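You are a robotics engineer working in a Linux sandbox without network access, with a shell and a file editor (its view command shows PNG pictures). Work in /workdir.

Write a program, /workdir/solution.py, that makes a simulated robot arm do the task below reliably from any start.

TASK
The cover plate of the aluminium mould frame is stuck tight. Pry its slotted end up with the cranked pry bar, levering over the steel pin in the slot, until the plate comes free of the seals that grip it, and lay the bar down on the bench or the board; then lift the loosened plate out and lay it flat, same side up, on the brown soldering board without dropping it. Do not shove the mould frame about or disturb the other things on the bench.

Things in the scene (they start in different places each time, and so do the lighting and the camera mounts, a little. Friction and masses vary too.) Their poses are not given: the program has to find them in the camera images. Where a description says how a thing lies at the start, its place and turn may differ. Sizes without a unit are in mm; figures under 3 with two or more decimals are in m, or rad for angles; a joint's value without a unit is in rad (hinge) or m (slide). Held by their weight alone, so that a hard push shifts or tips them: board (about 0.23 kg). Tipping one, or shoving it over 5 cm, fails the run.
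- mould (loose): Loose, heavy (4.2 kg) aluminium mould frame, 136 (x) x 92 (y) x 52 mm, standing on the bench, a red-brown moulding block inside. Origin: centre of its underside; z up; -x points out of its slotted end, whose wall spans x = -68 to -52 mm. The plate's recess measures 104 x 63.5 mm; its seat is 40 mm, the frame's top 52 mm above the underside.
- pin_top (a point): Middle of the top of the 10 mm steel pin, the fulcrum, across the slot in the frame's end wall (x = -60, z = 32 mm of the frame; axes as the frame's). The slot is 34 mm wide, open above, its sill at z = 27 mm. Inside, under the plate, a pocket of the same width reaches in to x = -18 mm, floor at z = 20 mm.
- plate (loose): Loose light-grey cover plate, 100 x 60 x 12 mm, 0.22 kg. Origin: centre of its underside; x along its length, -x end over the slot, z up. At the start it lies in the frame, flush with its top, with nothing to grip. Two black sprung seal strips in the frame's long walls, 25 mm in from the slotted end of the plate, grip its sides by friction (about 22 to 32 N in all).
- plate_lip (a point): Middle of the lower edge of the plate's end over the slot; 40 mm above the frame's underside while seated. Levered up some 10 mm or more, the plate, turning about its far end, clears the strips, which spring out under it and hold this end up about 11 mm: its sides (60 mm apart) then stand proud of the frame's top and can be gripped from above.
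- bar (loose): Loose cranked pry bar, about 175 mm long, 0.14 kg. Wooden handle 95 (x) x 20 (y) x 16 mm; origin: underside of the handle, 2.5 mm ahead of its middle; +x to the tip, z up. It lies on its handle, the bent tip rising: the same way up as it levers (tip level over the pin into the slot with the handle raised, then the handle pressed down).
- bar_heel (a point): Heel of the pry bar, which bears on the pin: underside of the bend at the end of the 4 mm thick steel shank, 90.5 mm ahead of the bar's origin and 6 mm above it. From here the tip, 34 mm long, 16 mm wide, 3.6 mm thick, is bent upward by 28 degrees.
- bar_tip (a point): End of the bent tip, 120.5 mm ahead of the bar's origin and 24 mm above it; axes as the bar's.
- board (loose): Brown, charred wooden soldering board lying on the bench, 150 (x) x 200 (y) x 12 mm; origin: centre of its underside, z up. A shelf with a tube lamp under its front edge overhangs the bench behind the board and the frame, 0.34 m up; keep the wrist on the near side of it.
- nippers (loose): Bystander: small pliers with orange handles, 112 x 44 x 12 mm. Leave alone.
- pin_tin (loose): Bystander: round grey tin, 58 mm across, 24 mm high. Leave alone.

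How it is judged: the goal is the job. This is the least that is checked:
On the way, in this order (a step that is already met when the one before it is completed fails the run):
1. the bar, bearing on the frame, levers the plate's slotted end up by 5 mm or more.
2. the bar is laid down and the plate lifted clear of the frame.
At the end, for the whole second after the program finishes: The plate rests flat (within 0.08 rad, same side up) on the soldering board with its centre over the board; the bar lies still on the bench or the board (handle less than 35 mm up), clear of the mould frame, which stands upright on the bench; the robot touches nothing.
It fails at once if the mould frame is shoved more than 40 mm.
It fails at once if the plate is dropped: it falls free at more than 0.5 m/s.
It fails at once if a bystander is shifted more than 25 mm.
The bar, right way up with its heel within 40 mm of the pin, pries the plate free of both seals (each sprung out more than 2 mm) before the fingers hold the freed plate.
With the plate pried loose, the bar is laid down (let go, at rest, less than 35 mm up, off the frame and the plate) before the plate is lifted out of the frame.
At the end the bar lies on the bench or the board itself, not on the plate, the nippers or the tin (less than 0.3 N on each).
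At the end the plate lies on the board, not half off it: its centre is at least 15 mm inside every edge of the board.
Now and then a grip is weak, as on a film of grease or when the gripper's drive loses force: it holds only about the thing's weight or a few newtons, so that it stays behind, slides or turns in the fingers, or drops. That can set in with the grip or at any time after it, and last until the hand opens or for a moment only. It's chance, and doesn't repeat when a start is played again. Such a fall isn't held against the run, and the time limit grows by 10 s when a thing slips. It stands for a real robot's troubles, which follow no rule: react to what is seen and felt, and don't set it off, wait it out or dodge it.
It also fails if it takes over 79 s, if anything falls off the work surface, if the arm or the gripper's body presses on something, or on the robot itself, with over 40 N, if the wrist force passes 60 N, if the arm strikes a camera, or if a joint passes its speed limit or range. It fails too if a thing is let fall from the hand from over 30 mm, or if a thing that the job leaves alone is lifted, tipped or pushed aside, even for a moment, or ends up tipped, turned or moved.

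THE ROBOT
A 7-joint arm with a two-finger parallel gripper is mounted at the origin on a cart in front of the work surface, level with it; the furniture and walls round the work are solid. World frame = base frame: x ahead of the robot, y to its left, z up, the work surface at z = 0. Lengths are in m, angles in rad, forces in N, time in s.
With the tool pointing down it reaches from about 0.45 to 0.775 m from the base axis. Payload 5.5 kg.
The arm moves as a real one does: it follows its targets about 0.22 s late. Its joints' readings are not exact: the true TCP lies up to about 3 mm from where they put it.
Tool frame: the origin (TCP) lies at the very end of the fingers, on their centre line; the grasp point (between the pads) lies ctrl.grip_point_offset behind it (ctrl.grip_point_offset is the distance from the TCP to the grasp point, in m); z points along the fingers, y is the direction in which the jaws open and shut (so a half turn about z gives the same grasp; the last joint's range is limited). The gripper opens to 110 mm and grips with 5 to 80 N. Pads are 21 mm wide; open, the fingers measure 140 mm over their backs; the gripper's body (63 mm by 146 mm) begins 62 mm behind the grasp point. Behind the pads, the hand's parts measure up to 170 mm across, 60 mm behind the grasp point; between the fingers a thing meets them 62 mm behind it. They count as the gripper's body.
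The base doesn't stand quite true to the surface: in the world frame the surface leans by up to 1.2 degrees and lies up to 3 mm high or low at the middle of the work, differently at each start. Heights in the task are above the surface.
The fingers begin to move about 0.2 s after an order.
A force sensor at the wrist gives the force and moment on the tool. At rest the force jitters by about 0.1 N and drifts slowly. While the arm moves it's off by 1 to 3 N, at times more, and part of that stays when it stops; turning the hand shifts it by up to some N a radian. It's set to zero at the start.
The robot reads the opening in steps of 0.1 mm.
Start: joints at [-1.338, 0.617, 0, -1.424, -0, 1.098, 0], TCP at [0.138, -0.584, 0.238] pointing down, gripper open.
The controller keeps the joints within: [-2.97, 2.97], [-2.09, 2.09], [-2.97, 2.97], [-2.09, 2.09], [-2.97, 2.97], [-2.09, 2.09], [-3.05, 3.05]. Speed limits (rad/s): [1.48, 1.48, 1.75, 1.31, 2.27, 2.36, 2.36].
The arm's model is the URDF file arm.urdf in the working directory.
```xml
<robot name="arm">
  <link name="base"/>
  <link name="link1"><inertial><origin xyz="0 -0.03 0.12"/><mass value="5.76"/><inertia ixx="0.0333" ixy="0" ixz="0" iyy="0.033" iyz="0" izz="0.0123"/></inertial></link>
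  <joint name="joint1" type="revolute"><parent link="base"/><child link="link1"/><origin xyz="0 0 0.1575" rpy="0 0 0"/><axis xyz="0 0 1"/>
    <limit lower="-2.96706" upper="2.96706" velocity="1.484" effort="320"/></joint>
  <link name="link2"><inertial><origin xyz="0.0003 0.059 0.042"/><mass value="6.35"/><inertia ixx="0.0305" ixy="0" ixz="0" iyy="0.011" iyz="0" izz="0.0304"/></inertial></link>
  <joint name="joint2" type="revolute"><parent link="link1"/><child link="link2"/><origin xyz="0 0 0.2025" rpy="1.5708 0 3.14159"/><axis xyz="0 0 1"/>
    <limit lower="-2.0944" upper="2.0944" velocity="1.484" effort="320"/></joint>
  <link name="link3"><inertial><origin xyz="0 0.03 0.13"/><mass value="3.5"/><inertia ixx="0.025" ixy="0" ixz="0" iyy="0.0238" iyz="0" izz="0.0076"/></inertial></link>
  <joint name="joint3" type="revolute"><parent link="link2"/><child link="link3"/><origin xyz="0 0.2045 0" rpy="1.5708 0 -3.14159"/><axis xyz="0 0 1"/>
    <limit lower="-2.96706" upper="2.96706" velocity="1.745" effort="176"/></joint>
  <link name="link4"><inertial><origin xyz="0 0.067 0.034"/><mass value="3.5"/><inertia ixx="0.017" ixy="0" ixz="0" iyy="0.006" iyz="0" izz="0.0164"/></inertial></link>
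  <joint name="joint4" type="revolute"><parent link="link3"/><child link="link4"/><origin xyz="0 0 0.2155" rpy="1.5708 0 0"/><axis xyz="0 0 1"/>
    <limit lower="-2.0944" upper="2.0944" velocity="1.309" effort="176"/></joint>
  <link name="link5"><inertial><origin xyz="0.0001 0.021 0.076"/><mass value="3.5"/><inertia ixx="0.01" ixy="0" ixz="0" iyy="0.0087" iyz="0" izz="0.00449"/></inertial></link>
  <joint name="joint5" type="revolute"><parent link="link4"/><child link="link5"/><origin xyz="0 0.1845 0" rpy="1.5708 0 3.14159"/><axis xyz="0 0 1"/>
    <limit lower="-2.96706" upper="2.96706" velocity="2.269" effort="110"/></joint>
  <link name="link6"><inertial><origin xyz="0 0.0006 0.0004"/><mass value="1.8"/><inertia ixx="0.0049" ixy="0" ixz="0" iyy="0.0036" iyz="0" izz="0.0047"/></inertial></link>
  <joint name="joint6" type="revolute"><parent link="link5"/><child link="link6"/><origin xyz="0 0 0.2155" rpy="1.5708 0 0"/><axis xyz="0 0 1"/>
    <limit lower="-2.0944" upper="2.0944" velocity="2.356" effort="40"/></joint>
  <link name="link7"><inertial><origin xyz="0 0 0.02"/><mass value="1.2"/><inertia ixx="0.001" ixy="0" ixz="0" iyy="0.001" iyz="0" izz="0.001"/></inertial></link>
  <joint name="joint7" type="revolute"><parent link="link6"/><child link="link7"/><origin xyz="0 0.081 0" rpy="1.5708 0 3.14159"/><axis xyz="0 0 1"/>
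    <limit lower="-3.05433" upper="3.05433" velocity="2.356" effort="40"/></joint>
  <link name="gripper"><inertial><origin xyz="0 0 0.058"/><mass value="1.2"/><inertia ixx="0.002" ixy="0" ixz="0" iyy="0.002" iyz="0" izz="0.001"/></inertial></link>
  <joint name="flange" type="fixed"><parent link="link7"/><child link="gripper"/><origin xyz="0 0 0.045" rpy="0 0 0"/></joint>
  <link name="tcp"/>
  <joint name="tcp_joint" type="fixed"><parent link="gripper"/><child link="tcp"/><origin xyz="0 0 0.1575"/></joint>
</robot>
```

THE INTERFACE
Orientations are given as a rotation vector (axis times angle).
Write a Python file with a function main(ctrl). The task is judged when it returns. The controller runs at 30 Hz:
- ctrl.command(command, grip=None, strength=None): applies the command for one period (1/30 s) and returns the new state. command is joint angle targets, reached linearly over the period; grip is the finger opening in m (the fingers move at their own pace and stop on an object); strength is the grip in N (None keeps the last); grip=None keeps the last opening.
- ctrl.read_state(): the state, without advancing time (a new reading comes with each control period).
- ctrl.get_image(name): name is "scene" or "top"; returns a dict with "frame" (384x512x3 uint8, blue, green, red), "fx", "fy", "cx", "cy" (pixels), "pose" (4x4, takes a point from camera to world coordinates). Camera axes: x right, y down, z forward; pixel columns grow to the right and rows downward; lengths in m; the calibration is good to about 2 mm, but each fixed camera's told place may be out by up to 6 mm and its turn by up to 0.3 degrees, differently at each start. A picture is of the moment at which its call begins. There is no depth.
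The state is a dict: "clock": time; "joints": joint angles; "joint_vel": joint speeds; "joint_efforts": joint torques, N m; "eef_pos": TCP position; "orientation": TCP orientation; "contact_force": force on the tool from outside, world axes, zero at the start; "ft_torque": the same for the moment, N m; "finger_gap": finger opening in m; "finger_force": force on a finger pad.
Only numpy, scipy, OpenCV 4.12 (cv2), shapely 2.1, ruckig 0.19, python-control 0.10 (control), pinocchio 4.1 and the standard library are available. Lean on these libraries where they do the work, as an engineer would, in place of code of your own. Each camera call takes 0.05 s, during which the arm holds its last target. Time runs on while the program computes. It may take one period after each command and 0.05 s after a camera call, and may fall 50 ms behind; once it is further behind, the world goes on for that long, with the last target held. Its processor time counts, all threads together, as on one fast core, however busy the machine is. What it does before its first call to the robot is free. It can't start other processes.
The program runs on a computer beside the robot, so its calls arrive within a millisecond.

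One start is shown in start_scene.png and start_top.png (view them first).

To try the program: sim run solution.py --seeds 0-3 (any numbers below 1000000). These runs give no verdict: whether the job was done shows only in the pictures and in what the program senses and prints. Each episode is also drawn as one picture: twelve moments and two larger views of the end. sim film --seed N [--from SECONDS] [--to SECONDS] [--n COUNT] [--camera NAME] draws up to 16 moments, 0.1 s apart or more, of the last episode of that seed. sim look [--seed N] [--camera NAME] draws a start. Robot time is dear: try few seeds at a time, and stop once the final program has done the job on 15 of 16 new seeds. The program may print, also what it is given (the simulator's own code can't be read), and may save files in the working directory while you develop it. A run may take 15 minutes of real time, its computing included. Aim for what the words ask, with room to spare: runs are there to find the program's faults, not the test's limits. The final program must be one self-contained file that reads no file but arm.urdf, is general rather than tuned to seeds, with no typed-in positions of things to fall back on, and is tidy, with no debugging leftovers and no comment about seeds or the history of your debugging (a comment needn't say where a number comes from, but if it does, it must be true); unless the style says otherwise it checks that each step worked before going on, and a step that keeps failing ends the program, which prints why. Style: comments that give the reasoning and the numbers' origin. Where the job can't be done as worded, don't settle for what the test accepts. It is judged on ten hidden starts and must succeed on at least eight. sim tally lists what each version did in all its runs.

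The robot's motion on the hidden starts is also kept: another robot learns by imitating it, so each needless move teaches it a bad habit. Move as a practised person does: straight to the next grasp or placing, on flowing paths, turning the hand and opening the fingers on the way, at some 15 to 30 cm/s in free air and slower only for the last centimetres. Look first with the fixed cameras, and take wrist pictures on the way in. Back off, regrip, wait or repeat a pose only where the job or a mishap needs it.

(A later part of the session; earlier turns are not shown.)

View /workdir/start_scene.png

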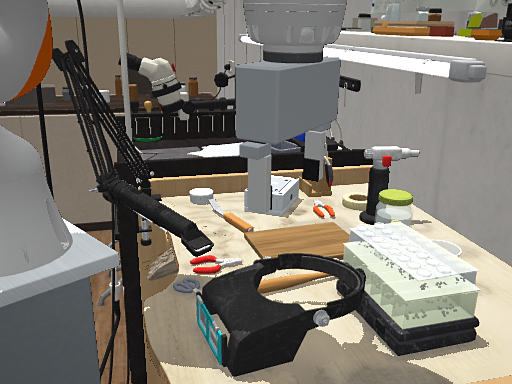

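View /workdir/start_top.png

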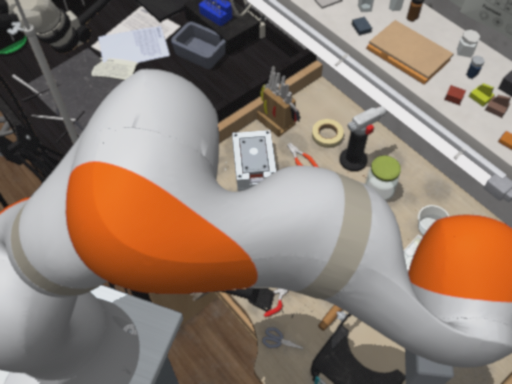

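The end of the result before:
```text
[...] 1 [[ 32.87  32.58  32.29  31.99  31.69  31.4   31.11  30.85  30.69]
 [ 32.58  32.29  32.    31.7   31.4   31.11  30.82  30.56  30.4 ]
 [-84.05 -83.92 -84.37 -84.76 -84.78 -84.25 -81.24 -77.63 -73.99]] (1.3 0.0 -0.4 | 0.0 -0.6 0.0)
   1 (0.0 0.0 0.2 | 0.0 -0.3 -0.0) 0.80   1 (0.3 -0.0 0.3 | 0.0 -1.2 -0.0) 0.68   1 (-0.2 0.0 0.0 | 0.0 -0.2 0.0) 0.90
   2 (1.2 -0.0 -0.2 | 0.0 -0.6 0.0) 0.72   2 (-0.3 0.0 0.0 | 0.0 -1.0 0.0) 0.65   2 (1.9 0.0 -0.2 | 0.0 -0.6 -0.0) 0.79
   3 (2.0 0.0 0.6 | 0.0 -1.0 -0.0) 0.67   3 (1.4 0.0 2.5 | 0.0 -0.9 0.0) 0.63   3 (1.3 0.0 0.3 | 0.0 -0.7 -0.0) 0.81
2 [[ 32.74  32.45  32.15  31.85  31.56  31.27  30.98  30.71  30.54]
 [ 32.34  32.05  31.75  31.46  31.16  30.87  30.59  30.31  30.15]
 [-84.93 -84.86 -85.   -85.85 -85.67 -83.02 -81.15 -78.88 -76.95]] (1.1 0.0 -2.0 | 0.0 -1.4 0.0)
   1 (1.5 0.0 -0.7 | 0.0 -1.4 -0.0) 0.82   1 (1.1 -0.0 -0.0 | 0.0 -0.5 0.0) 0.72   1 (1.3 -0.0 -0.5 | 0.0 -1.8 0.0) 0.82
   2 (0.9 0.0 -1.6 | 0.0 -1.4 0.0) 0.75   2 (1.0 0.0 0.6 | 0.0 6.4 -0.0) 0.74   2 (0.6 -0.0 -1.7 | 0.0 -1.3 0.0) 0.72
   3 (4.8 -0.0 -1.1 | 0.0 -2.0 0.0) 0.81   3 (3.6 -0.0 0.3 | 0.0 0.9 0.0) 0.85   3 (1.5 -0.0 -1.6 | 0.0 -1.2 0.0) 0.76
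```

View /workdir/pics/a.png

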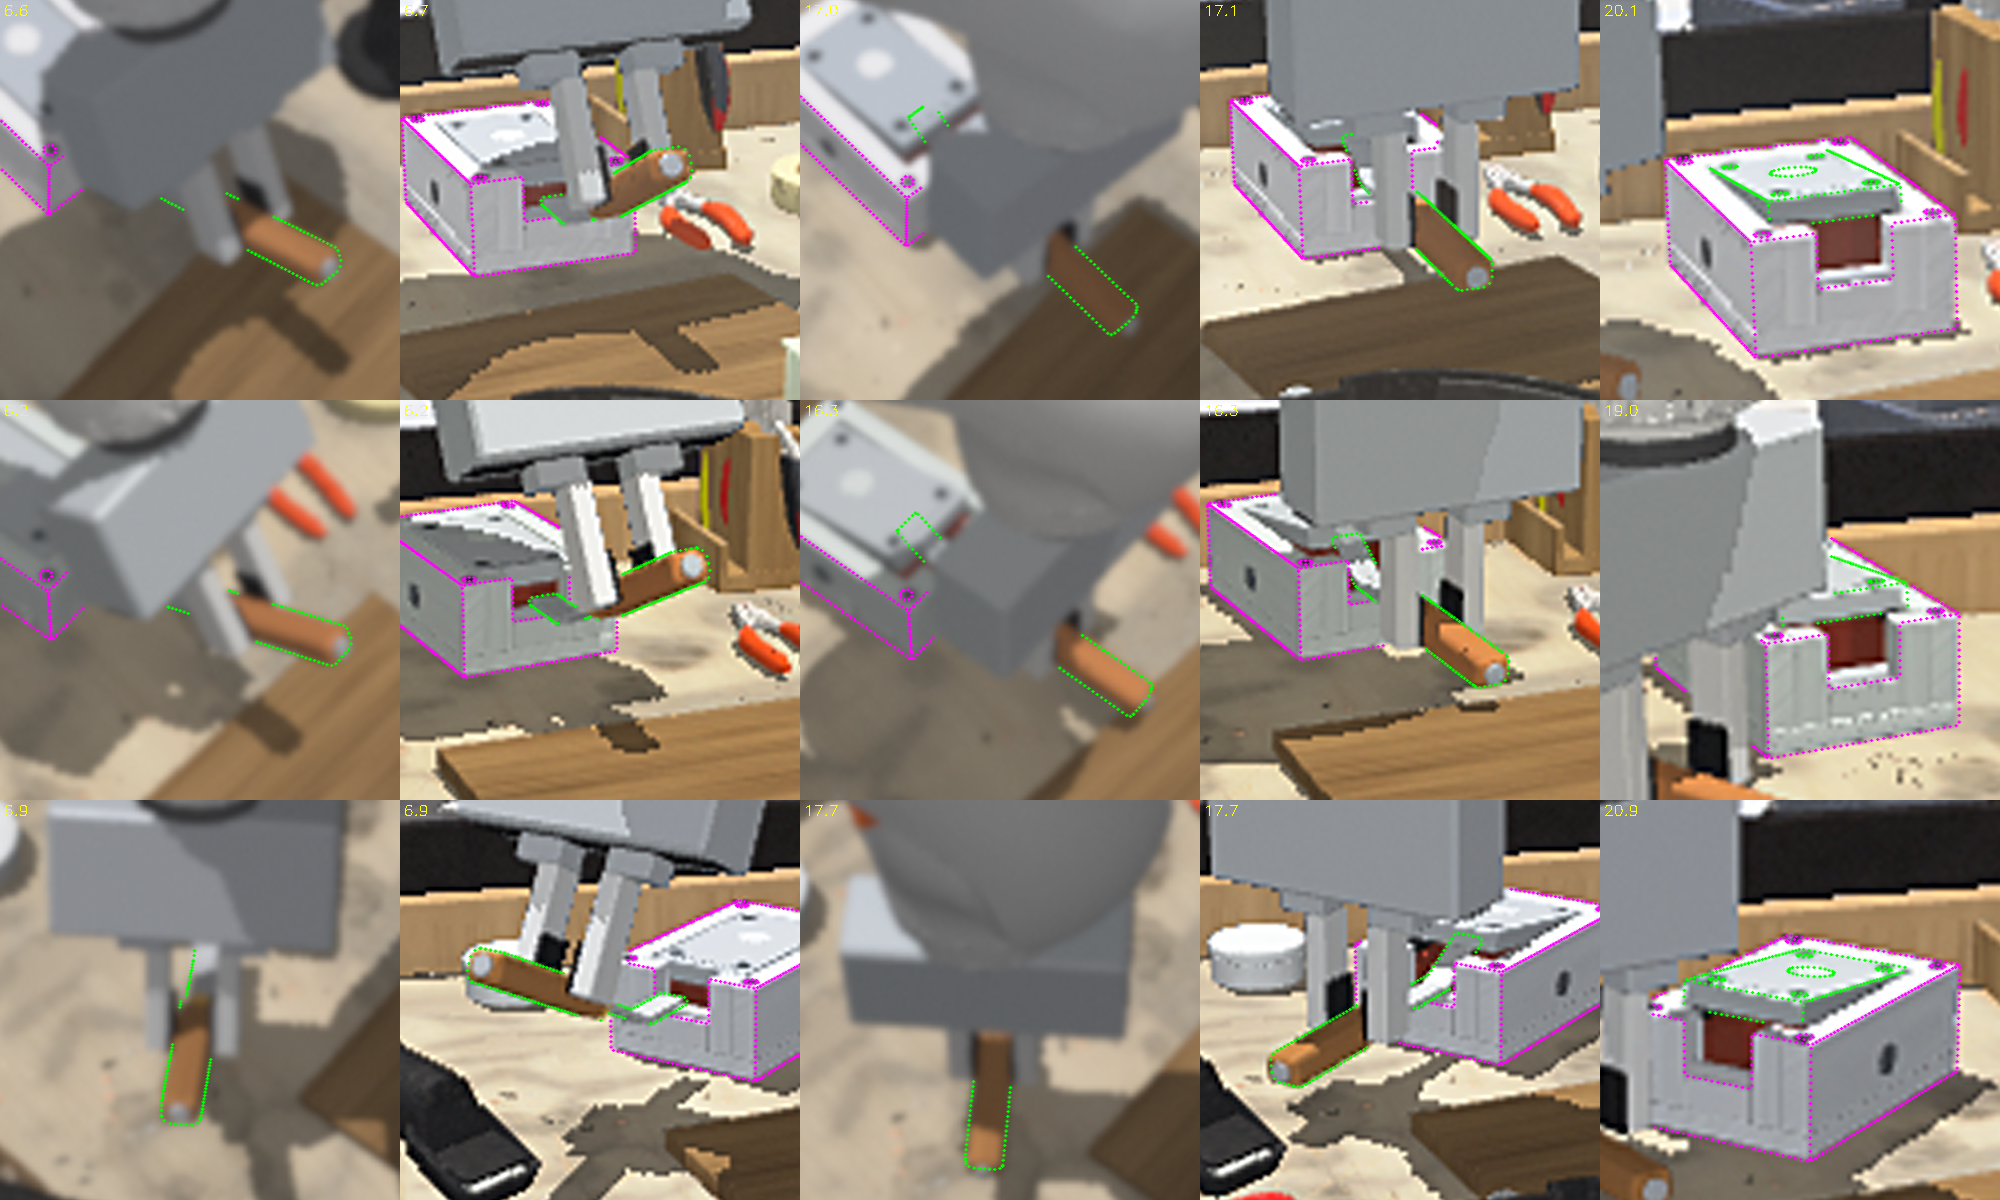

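```bash
cd /workdir; python3 - <<'E'
s=open('solution.py').read()
s=s.replace("for x in (-50, 45))\n","for x in (-49, 45))  # the butt is rounded\n")
s=s[:s.index('# ---------------------------------------------------------------- the arm')]+'''# ---------------------------------------------------------------- the arm

FAST, NEAR, SLOW = 0.2, 0.08, 0.04  # mean speeds, m/s; a leg peaks at 1.5 times its mean
CREEP = 0.007  # m/s, for touching down
TURN_RATE = 1.1  # mean, rad/s
ELBOW_LIMIT = 2.06  # 0.03 rad inside the joint's range
TOUCH, BUMP, CRASH = 3, 8, 35  # N; the sensor errs by 1 to 3 N in motion, and 40 N is the most allowed


class Arm:
    def __init__(self, ctrl):
        self.ctrl = ctrl
        self.model = pin.buildModelFromUrdf("arm.urdf")
        self.data = self.model.createData()
        self.state = ctrl.read_state()
        self.q = np.array(self.state["joints"])
        self.tare = np.zeros(3)
        self.grip_width = None  # while something is held

    @property
    def hand(self):
        return self.forward(self.state["joints"])

    @property
    def target(self):
        return self.forward(self.q)

    @property
    def gap(self):
        return self.state["finger_gap"]

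    @property
    def force(self):
        return self.state["contact_force"] - self.tare

    def forward(self, q, link="tcp"):
        pin.framesForwardKinematics(self.model, self.data, np.asarray(q))
        return self.data.oMf[self.model.getFrameId(link)].homogeneous.copy()

    def solve(self, T):
        """Joint angles for a hand pose, near the present ones. Joint 3 rests, which keeps the elbow up."""
        q, tcp = self.q.copy(), self.model.getFrameId("tcp")
        for _ in range(30):
            error = np.concatenate(difference(self.forward(q), T))
            if norm(error) < 1e-6:
                break
            J = pin.computeFrameJacobian(self.model, self.data, q, tcp, pin.LOCAL_WORLD_ALIGNED)
            J[:, 2] = 0
            step = J.T @ np.linalg.solve(J @ J.T + 1e-6 * np.eye(6), error)
            q += step / max(1, np.abs(step).max() / 0.3)
        return q

    def reaches(self, T):
        q = np.abs(self.solve(T))
        return q[3] < ELBOW_LIMIT and (q < self.model.upperPositionLimit - 0.02).all()

    def step(self, T=None, grip=None, strength=None):
        """One control period toward hand pose T, within the joints' range and 85 % of their speed."""
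        if T is not None:
            limit = self.model.upperPositionLimit - 0.015
            change = np.clip(self.solve(T), -limit, limit) - self.q
            self.q = self.q + change / max(1, np.abs(change / (0.85 * PERIOD * self.model.velocityLimit)).max())
        self.state = self.ctrl.command(self.q, grip, strength)

    def path(self, legs, tool):
        """Hand poses, one a period, that take the tool (a pose in the hand) through legs of (pose, speed[, turn rate]).

        Each leg starts while the one before is dying away, which rounds the corners and keeps the hand moving.
        """
        start = last = self.target @ tool
        plan, q, end, previous = [], self.q, 0.0, 0.0
        for goal, speed, *rate in legs:
            shift, turn = difference(last, goal)
            q_goal = self.solve(goal @ inv(tool))
            duration = max(0.4, norm(shift) / speed, norm(turn) / (rate[0] if rate else TURN_RATE),
                           np.abs((q_goal - q) / (0.42 * self.model.velocityLimit)).max())
            begin = end - 0.5 * min(previous, duration)
            plan.append((begin, duration, shift, turn))
            last, q, end, previous = goal, q_goal, begin + duration, duration
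        for t in np.arange(PERIOD, end + PERIOD, PERIOD):
            T = start.copy()
            for begin, duration, shift, turn in plan:
                u = np.clip((t - begin) / duration, 0, 1)
                share = u * u * (3 - 2 * u)
                T[:3, 3] += share * shift
                T[:3, :3] = pin.exp3(share * turn) @ T[:3, :3]
            yield T @ inv(tool)

    def creep(self, depth):
        """Hand poses that go on straight down, slowly enough to touch."""
        start = self.target
        for down in np.arange(0, depth, CREEP * PERIOD):
            yield raised(start, -down)

    def catch_up(self):
        """The last target, until the lagging arm has all but reached it."""
        for _ in range(20):
            if norm(difference(self.hand, self.target)[0]) < 1.2 * MM:
                return
            yield self.target

    def move(self, *legs, tool=pose(), creep=0.0, until=None, fingers=None):
        """Follow the legs, then creep down if asked. Returns True if the contact test until() stopped the move.

        fingers() gives the keywords of any order to the fingers on the way.
        """
        for T in itertools.chain(self.path(legs, tool), self.creep(creep), self.catch_up()):
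            self.step(T, **(fingers() if fingers else {}))
            if until and until():
                self.halt()
                return True
            if norm(self.force) > CRASH:
                self.halt()
                raise Failure("the hand ran into something")
            if self.grip_width and self.gap < self.grip_width - 3 * MM:
                raise Mishap("it slipped out of the pads")
        return False

    def halt(self):
        """Stop where the hand is now: its target runs 0.22 s ahead and would press on."""
        here = self.hand
        for _ in range(2):
            self.step(here)

    def work_fingers(self, gap, strength=None):
        self.grip_width = None
        for _ in range(10):  # 0.2 s of delay, then a centimetre of travel each
            self.step(grip=gap, strength=strength)

    def grip(self, width, strength):
        self.work_fingers(0, strength)
        if abs(self.gap - width) > 3 * MM:
            raise Mishap(f"the fingers closed to {self.gap / MM:.0f} mm, not {width / MM:.0f} mm")
        self.grip_width = width


# ---------------------------------------------------------------- the job

TRIES = 4
FOUND = 0.5  # least colour score, and least support, that count as seeing a thing
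CLEAR_HEIGHT = 85 * MM  # of the fingertips, to pass over the frame and the raised plate (63 mm)
CARRY = 55 * MM  # the bar's heel then passes 9 mm above the frame, and any fall is short

# At the start the arm hides the work from the top camera. From these poses on the way in, both
# cameras see the work and the hand, and the wrist stays short of the shelf.
LOOKOUTS = [pose(x, y, z, yaw=90 * DEG) @ HAND_DOWN for x, y, z in ((0.43, -0.35, 0.19), (0.46, -0.35, 0.24))]

HEEL = pose(90.5 * MM, 0, 6 * MM)
BAR_GRIP = pose(13 * MM, 0, 8 * MM)  # about the balance point, so that the pads have no moment to hold
BAR_WIDTH, BAR_OPEN, BAR_FORCE = 20 * MM, 40 * MM, 60
PLATE_WIDTH, PLATE_OPEN, PLATE_FORCE = 60 * MM, 78 * MM, 40
EASY_FORCE = 15  # for setting down: a thing that lands early slides in the pads instead of loading the wrist
SEAT = pose(z=40 * MM)
HINGE = pose(x=50 * MM)  # the plate's far end, about which it turns
PROPPED = 0.11  # rad: 11 mm over the plate's 100 mm


def heel_at(x, z, pitch):
    """Pose of the bar's heel in the mould frame, from mm and degrees; at 28 degrees the tip is level."""
    return pose(x * MM, 0, z * MM, pitch=pitch * DEG)


OVER_SLOT = heel_at(-114, 70, 28)  # 18 mm above the frame's top
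AT_SLOT = heel_at(-108, 37, 28)  # the tip is 6 mm outside the wall
OVER_PIN = heel_at(-92, 33.4, 28)  # between the pin (32) and the plate (40), erring toward the harmless pin
INSERTED = heel_at(-58.5, 33, 28)
BITING = heel_at(-58.5, 31, 20)  # 1 mm low, which the pads take up, so that the heel surely bears on the pin
LEVERED = heel_at(-57, 31, -2)  # the lip is 15 mm up, 5 mm more than frees it
FREEING_PITCH = 2 * DEG  # of the bar, with the lip 12 mm up
EASED = heel_at(-60, 34, 17)  # off the pin, and 4 mm under the propped plate
WITHDRAWN = heel_at(-108, 36, 17)


def hand_on_bar(lean, roll=0.0):
    """The hand's pose on the bar, the lowest corner of the open fingers 3 mm above the handle's underside."""
    depth = 5 * MM - 10.5 * MM * abs(lean) - 30 * MM * abs(roll)
    return BAR_GRIP @ pose(roll=roll) @ pose(pitch=lean) @ pose(z=-depth) @ HAND_DOWN


def squared_up(hand, thing, pivot=pose()):
    """A thing's pose in the hand once the pads have centred and aligned it."""
    T = inv(hand @ HAND_DOWN) @ thing @ pivot
    return HAND_DOWN @ pose(T[0, 3], 0, T[2, 3], pitch=angles(T)[1]) @ inv(pivot)


def attempt(what, step, recover):
    """Run a step; after a mishap, take stock and run it again."""
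    for count in range(TRIES):
        try:
            if count:
                recover()
            return step()
        except Mishap as mishap:
            print(f"{what}: {mishap}")
    raise Failure(f"{what} went wrong {TRIES} times")


class Job:
    def __init__(self, ctrl):
        self.ctrl, self.arm = ctrl, Arm(ctrl)
        self.cameras = {}
        self.lookouts = itertools.cycle(LOOKOUTS)
        self.overview = None  # the pictures of the survey
        self.frame = self.bar = self.plate = self.board = None  # poses in the world
        self.bar_home = None  # where the bar lay, and so a place known to be free
        self.held = None  # the bar's pose in the hand
        self.pried = False

    def run(self):
        attempt("finding the things", self.survey, self.cameras.clear)
        attempt("prying with the bar", self.use_bar, self.refind_bar)
        attempt("moving the plate", self.move_plate, self.refind_plate)

    # -------- looking

    def look(self, calibrate=False):
        """Pictures from both cameras, the top one first."""
        arm, views = self.arm, []
        for name in ("top", "scene"):
            arm.state = self.ctrl.read_state()
            image = self.ctrl.get_image(name)
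            camera = self.cameras.setdefault(name, Camera(image))
            elbow = (inv(arm.hand) @ arm.forward(arm.state["joints"], "link4"))[:3, 3]
            views.append(View(camera, image["frame"], arm.hand, hand_shape(arm.gap, elbow)))
            if calibrate:
                camera.calibrate(views[-1])
        return views

    def look_from_afar(self):
        self.arm.move(*self.way_up(), (next(self.lookouts), FAST))
        self.arm.tare = np.array(self.arm.state["contact_force"])
        return self.look(calibrate=not self.cameras)

    def survey(self):
        self.arm.step(grip=BAR_OPEN)
        views = self.overview = self.look_from_afar()

        def find(name, shape, height, patches, turn=2 * np.pi, least=FOUND):
            guess, score = search(views[0], height, patches, turn)
            T, support = locate(views, shape, raised(guess, -height), LYING)
            if score < FOUND or support < least:
                raise Mishap(f"cannot make out the {name}")
            return T

        self.frame = find("mould frame", FRAME, 52 * MM, FRAME_LOOK)
        self.bar = self.bar_home = find("bar", BAR, 10 * MM, BAR_LOOK)
        self.board = find("board", BOARD, 8 * MM, BOARD_LOOK, np.pi, 0.3)  # clutter hides part of its outline

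    def plate_in_frame(self, views):
        """The plate's pose and support, supposing that its far end rests on the seat."""
        guesses = [self.frame @ SEAT @ HINGE @ pose(pitch=a) @ inv(HINGE) for a in (PROPPED, PROPPED / 2, 0)]
        return locate_best(views, PLATE, guesses, dict(x=1 * MM, y=1 * MM, pitch=0.02),
                           screens=[(FRAME, self.frame)], pivot=HINGE)

    # -------- picking and placing

    def way_up(self):
        """The leg, if one is needed, that takes the empty hand straight up clear of things."""
        rise = CLEAR_HEIGHT - self.arm.target[2, 3]
        return [(raised(self.arm.target, rise), FAST)] if rise > 10 * MM else []

    def reach_for(self, grasp, opening):
        """Bring the open fingers round a thing; should they touch down, stand off by a millimetre."""
        arm = self.arm
        x, y, _ = (inv(grasp) @ arm.target)[:3, 3]
        if abs(y) < 6 * MM and abs(x) < 30 * MM:  # already astride it
            legs = [(grasp, NEAR)]
        else:
            standoff = max(30 * MM, 60 * MM - grasp[2, 3])
            legs = [*self.way_up(), (grasp @ pose(z=-standoff), FAST), (grasp, standoff / 0.7)]

        def open_when_clear():
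            return dict(grip=opening) if arm.hand[2, 3] > 55 * MM else {}

        if arm.move(*legs, until=lambda: norm(arm.force) > BUMP, fingers=open_when_clear):
            arm.move((raised(arm.target, 1 * MM), NEAR), until=lambda: norm(arm.force) < TOUCH)
            if norm(difference(arm.hand, grasp)[0]) > 5 * MM:
                raise Mishap("the fingers met something on the way down")

    def set_down(self, legs, goal, tool, opening):
        """Carry the tool through the legs, lower it to the goal until it is felt to land, and let go."""
        arm = self.arm

        def height():
            return -difference(arm.hand @ tool, goal)[0][2]

        def over_goal():
            return norm(difference(arm.hand @ tool, goal)[0][:2]) < 15 * MM

        def landed():
            # A light touch too high up is one end of a thing that has turned in the pads: let it turn back.
            return over_goal() and arm.force[2] > (TOUCH if height() < 5 * MM else 1.5 * BUMP)

        felt = arm.move(*legs, (raised(goal, CARRY), FAST), (raised(goal, 5 * MM), NEAR), tool=tool, creep=15 * MM,
                        until=landed, fingers=lambda: dict(strength=EASY_FORCE) if over_goal() else {})
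        arm.work_fingers(opening)
        if not felt:
            raise Mishap("it was not felt to land")

    # -------- the bar

    def in_slot(self, bar):
        shift, _ = difference(bar @ HEEL, self.frame @ BITING)
        return norm(shift) < 25 * MM and abs(shift[2]) < 12 * MM

    def bar_is_stowed(self):
        """It lies on the bench or the board, clear of the frame and of the plate's place."""
        outline, middle = BAR.footprint(self.bar), (self.bar @ BAR_GRIP)[2, 3] - self.bar_home[2, 3]
        on_bench = middle < 14 * MM and abs(angles(self.bar)[1]) < 4 * DEG
        on_board = middle < 26 * MM and BOARD.footprint(self.board).contains(outline)
        return ((on_bench or on_board) and outline.distance(FRAME.footprint(self.frame)) > 5 * MM
                and outline.distance(Point(self.board[:2, 3])) > 70 * MM)

    def use_bar(self):
        if self.pried and self.bar_is_stowed():
            return
        self.pick_bar()
        in_slot = self.in_slot(self.bar)
        if not self.pried:
            if not in_slot:
                self.bring_bar()
            self.lever(in_slot)
            in_slot = True
        self.lay_bar(in_slot)
        views = self.look()
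        self.bar, support = locate(views, BAR, self.bar_home, LYING)
        self.check_plate(views)
        if support < FOUND:
            raise Mishap("the bar is not where it was laid")
        if not self.pried:
            raise Mishap("the plate did not stay up")

    def check_plate(self, views):
        self.plate, _ = self.plate_in_frame(views)
        self.pried = self.pried and angles(inv(self.frame) @ self.plate)[1] > 0.75 * PROPPED

    def pick_bar(self):
        """Grip the handle from above. Close to the base the elbow folds to its stop, so there the
        hand leans toward the tip (for levering) or rolls outward (for picking) as little as will do."""
        arm = self.arm
        lean = next((a for a in np.arange(0, 25, 2) * DEG if all(
            arm.reaches(self.frame @ heel @ inv(HEEL) @ hand_on_bar(a)) for heel in (LEVERED, WITHDRAWN))), None)
        if lean is None:
            raise Failure("the slot is out of reach")
        self.reach_for(self.bar @ hand_on_bar(lean, self.least_roll(self.bar, hand_on_bar(lean))), BAR_OPEN)
        arm.grip(BAR_WIDTH, BAR_FORCE)
        self.held = squared_up(arm.hand, self.bar, BAR_GRIP)

    def least_roll(self, bar, hand):
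        for roll in sorted(np.arange(-12, 13) * DEG, key=abs):
            if all(self.arm.reaches(raised(bar, h) @ pose(roll=roll) @ hand) for h in (0, CARRY)):
                return roll
        raise Failure("the bar is out of reach")

    def carry_start(self):
        """The leg that lifts the held bar straight up to its carrying height."""
        heel = self.arm.target @ self.held @ HEEL
        return raised(heel, max(30 * MM, CARRY + (self.bar_home @ HEEL)[2, 3] - heel[2, 3])), FAST

    def check_hold(self, views, screens):
        """Measure the bar's pose in the hand afresh. Returns whether it is still well held."""
        expected, options = self.arm.hand @ self.held, dict(screens=screens, pivot=BAR_GRIP)
        bar, support = locate(views, BAR, expected, IN_FINGERS, **options)
        if support < 0.6:
            guesses = [expected @ BAR_GRIP @ pose(z=z * MM, pitch=a * DEG) @ inv(BAR_GRIP)
                       for z in (-6, 3, 12) for a in (-24, -12, 0, 12, 24)]
            other, other_support = locate_best(views, BAR, guesses, IN_FINGERS, **options)
            if other_support > support:
                bar, support = other, other_support
        if support < 0.4:
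            return False
        self.held = inv(self.arm.hand) @ bar
        shift, turn = difference(expected @ BAR_GRIP, bar @ BAR_GRIP)
        return norm(shift) < 7 * MM and norm(turn) < 6 * DEG

    def bring_bar(self):
        """Carry the tip to the mouth of the slot and take aim: here hand, bar and slot are seen side by side."""
        arm = self.arm
        arm.move(self.carry_start(), (self.frame @ OVER_SLOT, FAST), (self.frame @ AT_SLOT, NEAR), tool=self.held @ HEEL)
        views = self.look(calibrate=True)
        self.frame, _ = locate(self.overview + views, FRAME, self.frame, LYING, NARROW, [(BAR, arm.hand @ self.held)])
        if not self.check_hold(views, [(FRAME, self.frame)]):
            self.lay_bar(in_slot=False)
            raise Mishap("the bar shifted in the fingers")

    def lever(self, in_slot):
        """Slide the tip under the plate and, in the same movement, press the handle down over the pin."""
        arm, frame, tool = self.arm, self.frame, self.held @ HEEL

        def heel():
            return inv(frame) @ arm.hand @ tool

        def blocked():
            return heel()[0, 3] < INSERTED[0, 3] - 4 * MM and arm.force @ frame[:3, 0] < -BUMP

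        if in_slot and heel()[0, 3] > INSERTED[0, 3] - 4 * MM:
            legs = [(frame @ BITING @ pose(pitch=angles(heel())[1] - angles(BITING)[1]), SLOW)]
        else:
            legs = [] if in_slot else [(frame @ OVER_PIN, SLOW)]
            legs += [(frame @ INSERTED, SLOW), (frame @ BITING, SLOW, 0.25)]
        if arm.move(*legs, (frame @ LEVERED, SLOW, 0.25), tool=tool, until=blocked):
            arm.move((frame @ AT_SLOT, NEAR), tool=tool)
            self.lay_bar(in_slot=False)
            raise Mishap("the tip did not go under the plate")
        # With the heel on the pin and the tip under the plate, the bar's slope tells how far the plate has risen.
        well_held = self.check_hold(self.look(), [(FRAME, frame), (PLATE, frame @ SEAT @ pose(z=8 * MM, pitch=0.15))])
        if not well_held or angles(inv(frame) @ arm.hand @ self.held)[1] > FREEING_PITCH:
            raise Mishap("the bar gave way in the fingers")
        self.pried = True

    def lay_bar(self, in_slot):
        if in_slot:
            out = self.frame @ WITHDRAWN
            legs = [(self.frame @ EASED, NEAR, 0.6), (out, 0.1), (raised(out, 32 * MM), FAST)]
        else:
            legs = [self.carry_start()]
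        goal = self.bar_home @ pose(roll=self.least_roll(self.bar_home, inv(self.held)))
        self.set_down(legs, goal @ HEEL, self.held @ HEEL, BAR_OPEN)
        self.bar = self.bar_home

    def refind_bar(self):
        """Let go, and look for the bar where it last lay or in the slot; failing that, stand back and search."""
        self.arm.work_fingers(BAR_OPEN)
        self.arm.move()
        screens = [(FRAME, self.frame)]
        guesses = [self.bar] + [self.frame @ heel_at(-58, 32, a) @ inv(HEEL) for a in range(-10, 23, 8)]
        views = self.look()
        bar, support = locate_best(views, BAR, guesses, FALLEN, screens=screens, pivot=BAR_GRIP)
        if support < 0.65:
            views = self.look_from_afar()
            seen, _ = search(views[0], 10 * MM, BAR_LOOK)
            guesses += [along_ray(views[0], seen, h * MM) @ pose(pitch=a * DEG, roll=r * DEG) @ pose(z=-8 * MM)
                        for h, a, r in ((8, 0, 0), (20, 0, 0), (15, 6, 0), (18, -12, 0), (28, -22, 0), (60, 0, 0),
                                        (12, 0, 90), (12, 0, -90))]
            bar, support = locate_best(views, BAR, guesses, FALLEN, screens=screens, pivot=BAR_GRIP)
            if support < FOUND:
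                raise Mishap("cannot make out the bar")
        self.bar = bar
        if self.pried and self.bar_is_stowed():
            self.check_plate(views)
        elif tilt(bar) > 45 * DEG:
            raise Failure("the bar has fallen on its side, and the hand cannot turn it back")

    # -------- the plate

    def plate_is_laid(self):
        on_board = inv(self.board) @ self.plate
        return (tilt(on_board) < 0.08 and abs(on_board[2, 3] - 12 * MM) < 6 * MM
                and BOARD.footprint(self.board).contains(PLATE.footprint(self.plate)))

    def move_plate(self):
        if self.plate_is_laid():
            return
        arm, plate = self.arm, self.plate
        x, y, z = (inv(self.frame) @ plate)[:3, 3]
        if np.hypot(x, y) < 5 * MM and z < 49 * MM:
            # Fingertips just above the frame's top, and toward the raised end, where more of the sides shows.
            grasp = self.frame @ pose(-10 * MM, y / 2, 53.7 * MM) @ HAND_DOWN
        else:
            if not -10 * DEG < angles(plate)[0] < 170 * DEG:  # the half turn that the last joint can reach
                plate = plate @ pose(yaw=np.pi)
            grasp = plate @ pose(z=4 * MM) @ HAND_DOWN
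        if not arm.reaches(grasp):
            raise Failure("the plate is out of reach")
        self.reach_for(grasp, PLATE_OPEN)
        arm.grip(PLATE_WIDTH, PLATE_FORCE)
        held = squared_up(arm.hand, plate)
        # The frame shows the bench's lean better than the thin board does.
        goal = self.frame @ pose(yaw=angles(inv(self.frame) @ plate)[0])
        goal[:3, 3] = apply(self.board, (0, 0, 12 * MM))
        self.set_down([(raised(arm.hand @ held, 35 * MM), NEAR)], goal, held, PLATE_OPEN)
        arm.move(*self.way_up())
        self.plate, support = locate(self.look(), PLATE, goal, {**LYING, "pitch": 2 * DEG, "roll": 2 * DEG})
        if support < 0.4 or not self.plate_is_laid():
            raise Mishap("the plate is not flat on the board")

    def refind_plate(self):
        """Let go, and look for the plate in the frame; failing that, stand back and search."""
        self.arm.work_fingers(PLATE_OPEN)
        self.arm.move()
        plate, support = self.plate_in_frame(self.look())
        if support < 0.55:
            views = self.look_from_afar()
            seen, _ = search(views[0], 24 * MM, PLATE_LOOK, np.pi)
            lies = [(h, 0, 0) for h in (12, 24, 54, 64)] + [(h, sign * a, sign * r) for sign in (-1, 1)
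                                                            for h, a, r in ((18, 8, 0), (58, 8, 0), (40, 30, 0), (30, 0, 40))]
            guesses = [along_ray(views[0], seen, h * MM) @ pose(pitch=a * DEG, roll=r * DEG) @ pose(z=-12 * MM, yaw=half)
                       for h, a, r in lies for half in (0, np.pi)]
            plate, support = locate_best(views, PLATE, [plate, *guesses], FALLEN, screens=[(FRAME, self.frame)])
            if support < FOUND:
                raise Mishap("cannot make out the plate")
        self.plate = plate


def main(ctrl):
    try:
        Job(ctrl).run()
    except Failure as failure:
        print(f"Stopped: {failure}.")
    else:
        print("Done: the plate lies on the board and the bar is laid down.")
'''
s=s.replace("import MultiPoint","import MultiPoint, Point")
s=s.replace("self.error, support = fit_edges","self.error, _ = fit_edges").replace("        self.pose = self.told @ pose(*self.error)\n        return support\n","        self.pose = self.told @ pose(*self.error)\n")
open('solution.py','w').write(s)
E
cat >> harness.py <<'E'
_halt = Arm.halt
def _h(self):
    print('%.1f halt at %s F %s' % (self.state['clock'], _f(self.hand), self.force.round(1)), ('h %.1f' % (((self.hand @ _C['tool'])[2, 3] - _C['goal'][2, 3]) / MM)) if 'tool' in _C else ''); _halt(self)
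Arm.halt = _h
_sd = Job.set_down
def _s(self, legs, goal, tool, o): _C['goal'] = goal; _C['tool'] = tool; _sd(self, legs, goal, tool, o)
Job.set_down = _s
E
./go.sh 3-8; python3 plot.py 3 4 5
```

View /workdir/pics/p.png

```text
seed 3: ran (21.09 s, 0.23 s of it while the program computed)
  peaks (forces smoothed over 0.04 s; joint_speed as a share of its limit): {'wrist_N': 27.69, 'joint_speed': 0.65}
  printed:
       search (525.0 -160.0 52.0 | 48.0 -0.0 0.0) 0.86
    2.2 frame (530.6 -158.2 -3.1 | 45.7 -0.2 -0.2) d(5.1 -2.9 -3.1 | -2.3 -0.2 -0.2) sup 0.78
       search (385.0 -215.0 10.0 | 96.0 -0.0 0.0) 1.01
    2.2 bar (387.9 -214.1 -3.4 | 93.9 -0.4 0.1) d(0.6 -3.0 -3.4 | -2.1 -0.4 0.1) sup 0.81
       search (415.0 -392.5 8.0 | 78.0 -0.0 0.0) 0.94
    2.2 board (419.8 -391.8 -5.2 | 79.5 0.3 -0.2) d(1.7 -4.6 -5.2 | 1.5 0.3 -0.2) sup 0.66
    6.7 frame (532.0 -158.9 -1.9 | 45.1 -0.4 -1.2) d(0.5 -1.5 1.2 | -0.7 -0.1 -0.9) sup 0.87
    6.7 bar (397.2 -294.5 68.7 | 45.6 27.8 -0.3) d(1.5 -0.0 -1.8 | 0.0 0.0 0.0) sup 0.89
    9.4 bar (429.1 -261.0 21.0 | 45.1 -1.3 -1.1) d(2.6 0.0 1.1 | 0.0 0.5 0.0) sup 0.84
    12.9 halt at (387.3 -205.2 -0.2 | 93.9 -0.9 -179.9) F [-3.6  1.7 18. ] h -0.7
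    13.3 bar (387.7 -217.9 -3.4 | 94.1 -0.5 0.2) d(-3.7 0.4 0.1 | 0.2 -0.1 0.1) sup 0.79
    13.3 best plate (532.7 -159.6 43.3 | 44.9 5.6 -1.2) d(0.0 -1.9 -0.3 | 0.0 -0.4 -0.0) sup 0.67
    18.5 halt at (411.7 -399.5 13.9 | 45.2 -6.3 178.8) F [-2.3  0.7 12.1] h -0.3
    19.7 plate (417.1 -394.8 8.6 | 44.3 0.0 -3.0) d(-4.1 -0.3 1.8 | -0.8 0.4 -1.8) sup 0.66
    Done: the plate lies on the board and the bar is laid down.
    KEY 92237
seed 4: ran (20.66 s, 0.23 s of it while the program computed)
  peaks (forces smoothed over 0.04 s; joint_speed as a share of its limit): {'wrist_N': 22.73, 'joint_speed': 0.63}
  printed:
       search (515.0 -165.0 52.0 | 18.0 -0.0 0.0) 1.02
    2.2 frame (515.3 -164.9 -0.7 | 18.6 0.7 -0.0) d(0.3 0.0 -0.7 | 0.6 0.7 -0.0) sup 0.93
       search (395.0 -192.5 10.0 | 90.0 -0.0 0.0) 1.21
    2.2 bar (394.5 -190.7 1.0 | 91.6 0.4 0.1) d(1.8 0.5 1.0 | 1.6 0.4 0.1) sup 0.84
       search (420.0 -380.0 8.0 | 60.0 -0.0 0.0) 0.94
    2.2 board (423.2 -379.1 -1.7 | 62.0 0.1 0.8) d(2.4 -2.3 -1.7 | 2.0 0.1 0.8) sup 0.54
    7.0 frame (513.6 -166.0 1.7 | 18.9 1.2 0.1) d(-2.0 -0.5 2.4 | 0.3 0.5 0.1) sup 0.91
    7.0 bar (335.4 -225.4 78.0 | 18.6 28.2 -0.0) d(-0.7 0.0 1.5 | 0.0 -0.5 0.0) sup 0.77
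    9.7 bar (378.8 -211.9 28.0 | 18.9 -1.3 0.2) d(4.4 0.0 0.4 | 0.0 -1.1 0.0) sup 0.94
    13.0 halt at (394.2 -181.4 4.6 | 91.6 2.0 -179.9) F [-0.6 -1.6  5.8] h 2.8
    13.4 bar (393.9 -195.4 3.4 | 91.0 0.4 0.2) d(-4.8 0.7 2.4 | -0.7 0.0 0.1) sup 0.87
    13.4 best plate (514.9 -166.1 46.8 | 18.9 7.0 0.1) d(-0.0 -0.5 -0.4 | 0.0 -0.5 0.0) sup 0.83
    18.1 halt at (413.0 -382.6 22.3 | 18.9 -4.6 -179.9) F [-2.7  1.6 15.8] h 4.3
    19.3 plate (424.8 -379.6 14.7 | 18.1 1.3 -0.5) d(1.2 -0.9 4.4 | -0.8 0.1 -0.6) sup 0.81
    Done: the plate lies on the board and the bar is laid down.
    KEY 20452
seed 5: ran (19.5 s, 0.23 s of it while the program computed)
  peaks (forces smoothed over 0.04 s; joint_speed as a share of its limit): {'wrist_N': 29.99, 'joint_speed': 0.6}
  printed:
       search (507.5 -180.0 52.0 | 48.0 -0.0 0.0) 0.91
    2.2 frame (509.9 -178.6 -1.9 | 46.1 -0.4 -0.0) d(2.6 -0.8 -1.9 | -1.9 -0.4 -0.0) sup 0.89
       search (372.5 -170.0 10.0 | 84.0 -0.0 0.0) 1.17
    2.2 bar (372.8 -167.6 -0.8 | 83.5 -0.2 0.1) d(2.4 -0.0 -0.8 | -0.5 -0.2 0.1) sup 0.82
       search (415.0 -372.5 8.0 | 78.0 -0.0 0.0) 0.92
    2.2 board (422.3 -370.6 -5.8 | 75.7 0.2 0.8) d(3.4 -6.8 -5.8 | -2.3 0.2 0.8) sup 0.62
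    6.5 frame (511.4 -179.8 -2.8 | 45.3 -0.3 -0.3) d(0.2 -1.9 -0.9 | -0.8 0.0 -0.3) sup 0.79
    6.5 bar (377.2 -316.1 70.3 | 46.1 26.5 0.0) d(0.7 0.0 -1.1 | 0.0 -1.2 0.0) sup 0.80
    9.3 bar (407.1 -284.5 23.7 | 45.3 1.6 -0.3) d(-0.2 0.0 4.8 | 0.0 3.3 0.0) sup 0.77
    11.9 halt at (374.3 -155.2 4.5 | 83.4 -2.4 -176.9) F [-2.7  0.8 16.7] h 3.4
    12.3 bar (375.6 -167.2 -4.1 | 82.4 -0.2 0.1) d(0.7 -2.8 -3.2 | -1.1 0.0 0.0) sup 0.84
    12.3 best plate (511.5 -180.3 42.1 | 45.2 5.3 -0.3) d(-0.3 -0.8 -0.6 | 0.0 -0.7 0.0) sup 0.67
    16.9 halt at (414.8 -378.2 13.6 | 45.3 -6.0 179.7) F [-1.6 -0.4  7.3] h -0.6
    18.1 plate (423.1 -371.1 6.0 | 46.3 0.2 -1.1) d(0.1 -0.8 -0.2 | 1.0 0.5 -0.8) sup 0.67
    Done: the plate lies on the board and the bar is laid down.
    KEY 06700
seed 6: ran (20.11 s, 0.24 s of it while the program computed)
  peaks (forces smoothed over 0.04 s; joint_speed as a share of its limit): {'wrist_N': 17.23, 'joint_speed': 0.65}
  printed:
       search (550.0 -177.5 52.0 | 54.0 -0.0 0.0) 0.81
    2.2 frame (551.2 -176.6 -1.2 | 55.2 0.3 0.2) d(1.5 -0.4 -1.2 | 1.2 0.3 0.2) sup 0.87
       search (387.5 -212.5 10.0 | 102.0 -0.0 0.0) 0.93
    2.2 bar (387.6 -213.9 2.4 | 103.8 -0.3 0.2) d(-1.4 0.2 2.4 | 1.8 -0.3 0.2) sup 0.84
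       search (397.5 -372.5 8.0 | 72.0 -0.0 0.0) 0.93
    2.2 board (400.5 -370.9 -0.7 | 74.3 0.3 1.3) d(2.4 -2.4 -0.7 | 2.3 0.3 1.3) sup 0.60
    6.7 frame (552.0 -177.4 0.1 | 55.1 0.6 0.1) d(-0.3 -1.1 1.3 | -0.1 0.3 -0.0) sup 0.85
    6.7 bar (443.3 -331.9 74.1 | 55.3 27.4 0.2) d(1.4 0.0 -0.0 | 0.0 -0.9 0.0) sup 0.74
    9.4 bar (469.1 -296.0 26.2 | 55.0 -1.4 0.1) d(2.4 -0.0 1.8 | 0.0 -0.5 -0.0) sup 0.79
    12.4 halt at (385.4 -204.9 6.0 | 103.8 1.1 -179.8) F [-0.4 -1.2  5.4] h 2.5
    12.8 bar (387.8 -218.0 3.2 | 103.6 -0.3 0.3) d(-4.0 0.8 0.8 | -0.2 -0.0 0.1) sup 0.88
    12.8 best plate (552.9 -176.5 45.1 | 55.1 6.4 0.1) d(0.5 -0.2 -0.4 | 0.0 -0.5 -0.0) sup 0.75
    17.5 halt at (394.2 -380.4 21.3 | 55.0 -5.2 -179.9) F [-0.3 -0.3  4.6] h 2.3
    18.7 plate (400.2 -373.5 14.2 | 55.0 1.3 1.0) d(-2.4 -1.0 2.9 | -0.1 0.6 0.9) sup 0.76
    Done: the plate lies on the board and the bar is laid down.
    KEY 65247
seed 7: ran (21.21 s, 0.21 s of it while the program computed)
  peaks (forces smoothed over 0.04 s; joint_speed as a share of its limit): {'wrist_N': 28.47, 'joint_speed': 0.64}
  printed:
       search (532.5 -145.0 52.0 | 36.0 -0.0 0.0) 0.84
    2.2 frame (535.2 -143.3 0.6 | 39.0 -0.4 0.1) d(3.2 -0.2 0.6 | 3.0 -0.4 0.1) sup 0.83
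       search (402.5 -205.0 10.0 | 90.0 -0.0 0.0) 1.16
    2.2 bar (400.6 -205.4 1.7 | 90.4 -0.4 0.1) d(-0.4 1.9 1.7 | 0.4 -0.4 0.1) sup 0.70
       search (407.5 -397.5 8.0 | 66.0 -0.0 0.0) 0.93
    2.2 board (411.7 -397.5 -3.8 | 67.8 -0.1 0.7) d(1.7 -3.8 -3.8 | 1.8 -0.1 0.7) sup 0.62
    6.7 frame (534.8 -144.4 2.4 | 38.9 -0.7 0.6) d(-1.0 -0.6 1.7 | -0.1 -0.3 0.5) sup 0.81
    6.7 bar (386.9 -263.7 71.7 | 39.1 26.4 0.1) d(1.4 0.0 -2.1 | 0.0 -1.1 0.0) sup 0.79
    9.4 bar (422.3 -235.4 23.6 | 38.9 -0.7 0.6) d(2.8 -0.0 0.1 | 0.0 1.4 0.0) sup 0.88
    13.1 halt at (400.6 -196.6 4.7 | 90.4 -0.7 -179.9) F [-3.4  2.1 23.5] h -2.1
    13.5 bar (400.2 -209.6 1.0 | 89.6 -0.6 0.2) d(-4.2 0.4 -0.7 | -0.8 -0.1 0.1) sup 0.77
    13.5 best plate (536.3 -146.4 47.2 | 39.0 4.9 0.6) d(0.1 -2.0 -0.6 | 0.0 -0.7 0.0) sup 0.90
    18.6 halt at (403.0 -404.7 16.5 | 38.9 -6.3 -179.4) F [-0.9 -0.4  7.1] h 0.6
    19.8 plate (410.1 -399.3 8.0 | 39.0 -1.4 -1.2) d(-2.4 -0.3 -0.1 | 0.0 -0.7 -1.8) sup 0.59
    Done: the plate lies on the board and the bar is laid down.
    KEY 70584
seed 8: ran (19.0 s, 0.23 s of it while the program computed)
  peaks (forces smoothed over 0.04 s; joint_speed as a share of its limit): {'wrist_N': 22.34, 'joint_speed': 0.62}
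  printed:
       search (502.5 -182.5 52.0 | 54.0 -0.0 0.0) 0.97
    2.2 frame (504.8 -183.3 -2.3 | 53.6 0.3 -0.3) d(0.7 -2.4 -2.3 | -0.4 0.3 -0.3) sup 0.86
       search (377.5 -205.0 10.0 | 84.0 -0.0 0.0) 1.17
    2.2 bar (377.6 -204.0 1.4 | 84.4 -0.0 0.1) d(1.0 -0.0 1.4 | 0.4 -0.0 0.1) sup 0.75
       search (440.0 -375.0 8.0 | 66.0 -0.0 0.0) 0.93
    2.2 board (444.8 -374.1 -2.1 | 66.2 0.6 0.6) d(2.8 -4.0 -2.1 | 0.2 0.6 0.6) sup 0.58
    6.4 frame (505.9 -184.1 -2.0 | 53.4 0.5 -0.7) d(0.0 -1.3 0.3 | -0.2 0.3 -0.4) sup 0.88
    6.4 bar (391.4 -336.2 71.0 | 53.4 27.6 -0.3) d(1.2 -0.0 -2.1 | 0.0 -0.7 0.0) sup 0.86
    9.2 bar (419.2 -300.0 24.2 | 53.4 -3.2 -0.6) d(2.4 0.0 2.0 | 0.0 -2.3 0.0) sup 0.80
    12.1 halt at (378.6 -194.5 5.3 | 84.4 3.0 -178.9) F [-1.4 -1.3  3.3] h 1.3
    12.5 bar (377.3 -206.5 0.1 | 83.8 0.1 0.1) d(-2.5 0.1 -1.3 | -0.6 0.1 0.0) sup 0.87
    12.5 best plate (505.8 -182.7 43.4 | 53.3 6.7 -0.7) d(0.4 0.4 -0.1 | 0.0 -0.1 0.0) sup 0.70
    16.4 halt at (438.0 -383.1 20.8 | 53.5 -5.6 179.4) F [-2.7  1.  11.5] h 3.6
    17.6 plate (444.7 -375.5 10.9 | 53.0 1.0 0.3) d(-1.4 -0.7 1.0 | -0.4 0.4 1.0) sup 0.76
    Done: the plate lies on the board and the bar is laid down.
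    KEY 41182
seed 3 drawn, picture: /workdir/pics/film_25_3.png
seed 4 drawn, picture: /workdir/pics/film_25_4.png
seed 5 drawn, picture: /workdir/pics/film_25_5.png
seed 6 drawn, picture: /workdir/pics/film_25_6.png
seed 7 drawn, picture: /workdir/pics/film_25_7.png
seed 8 drawn, picture: /workdir/pics/film_25_8.png
6 run
```

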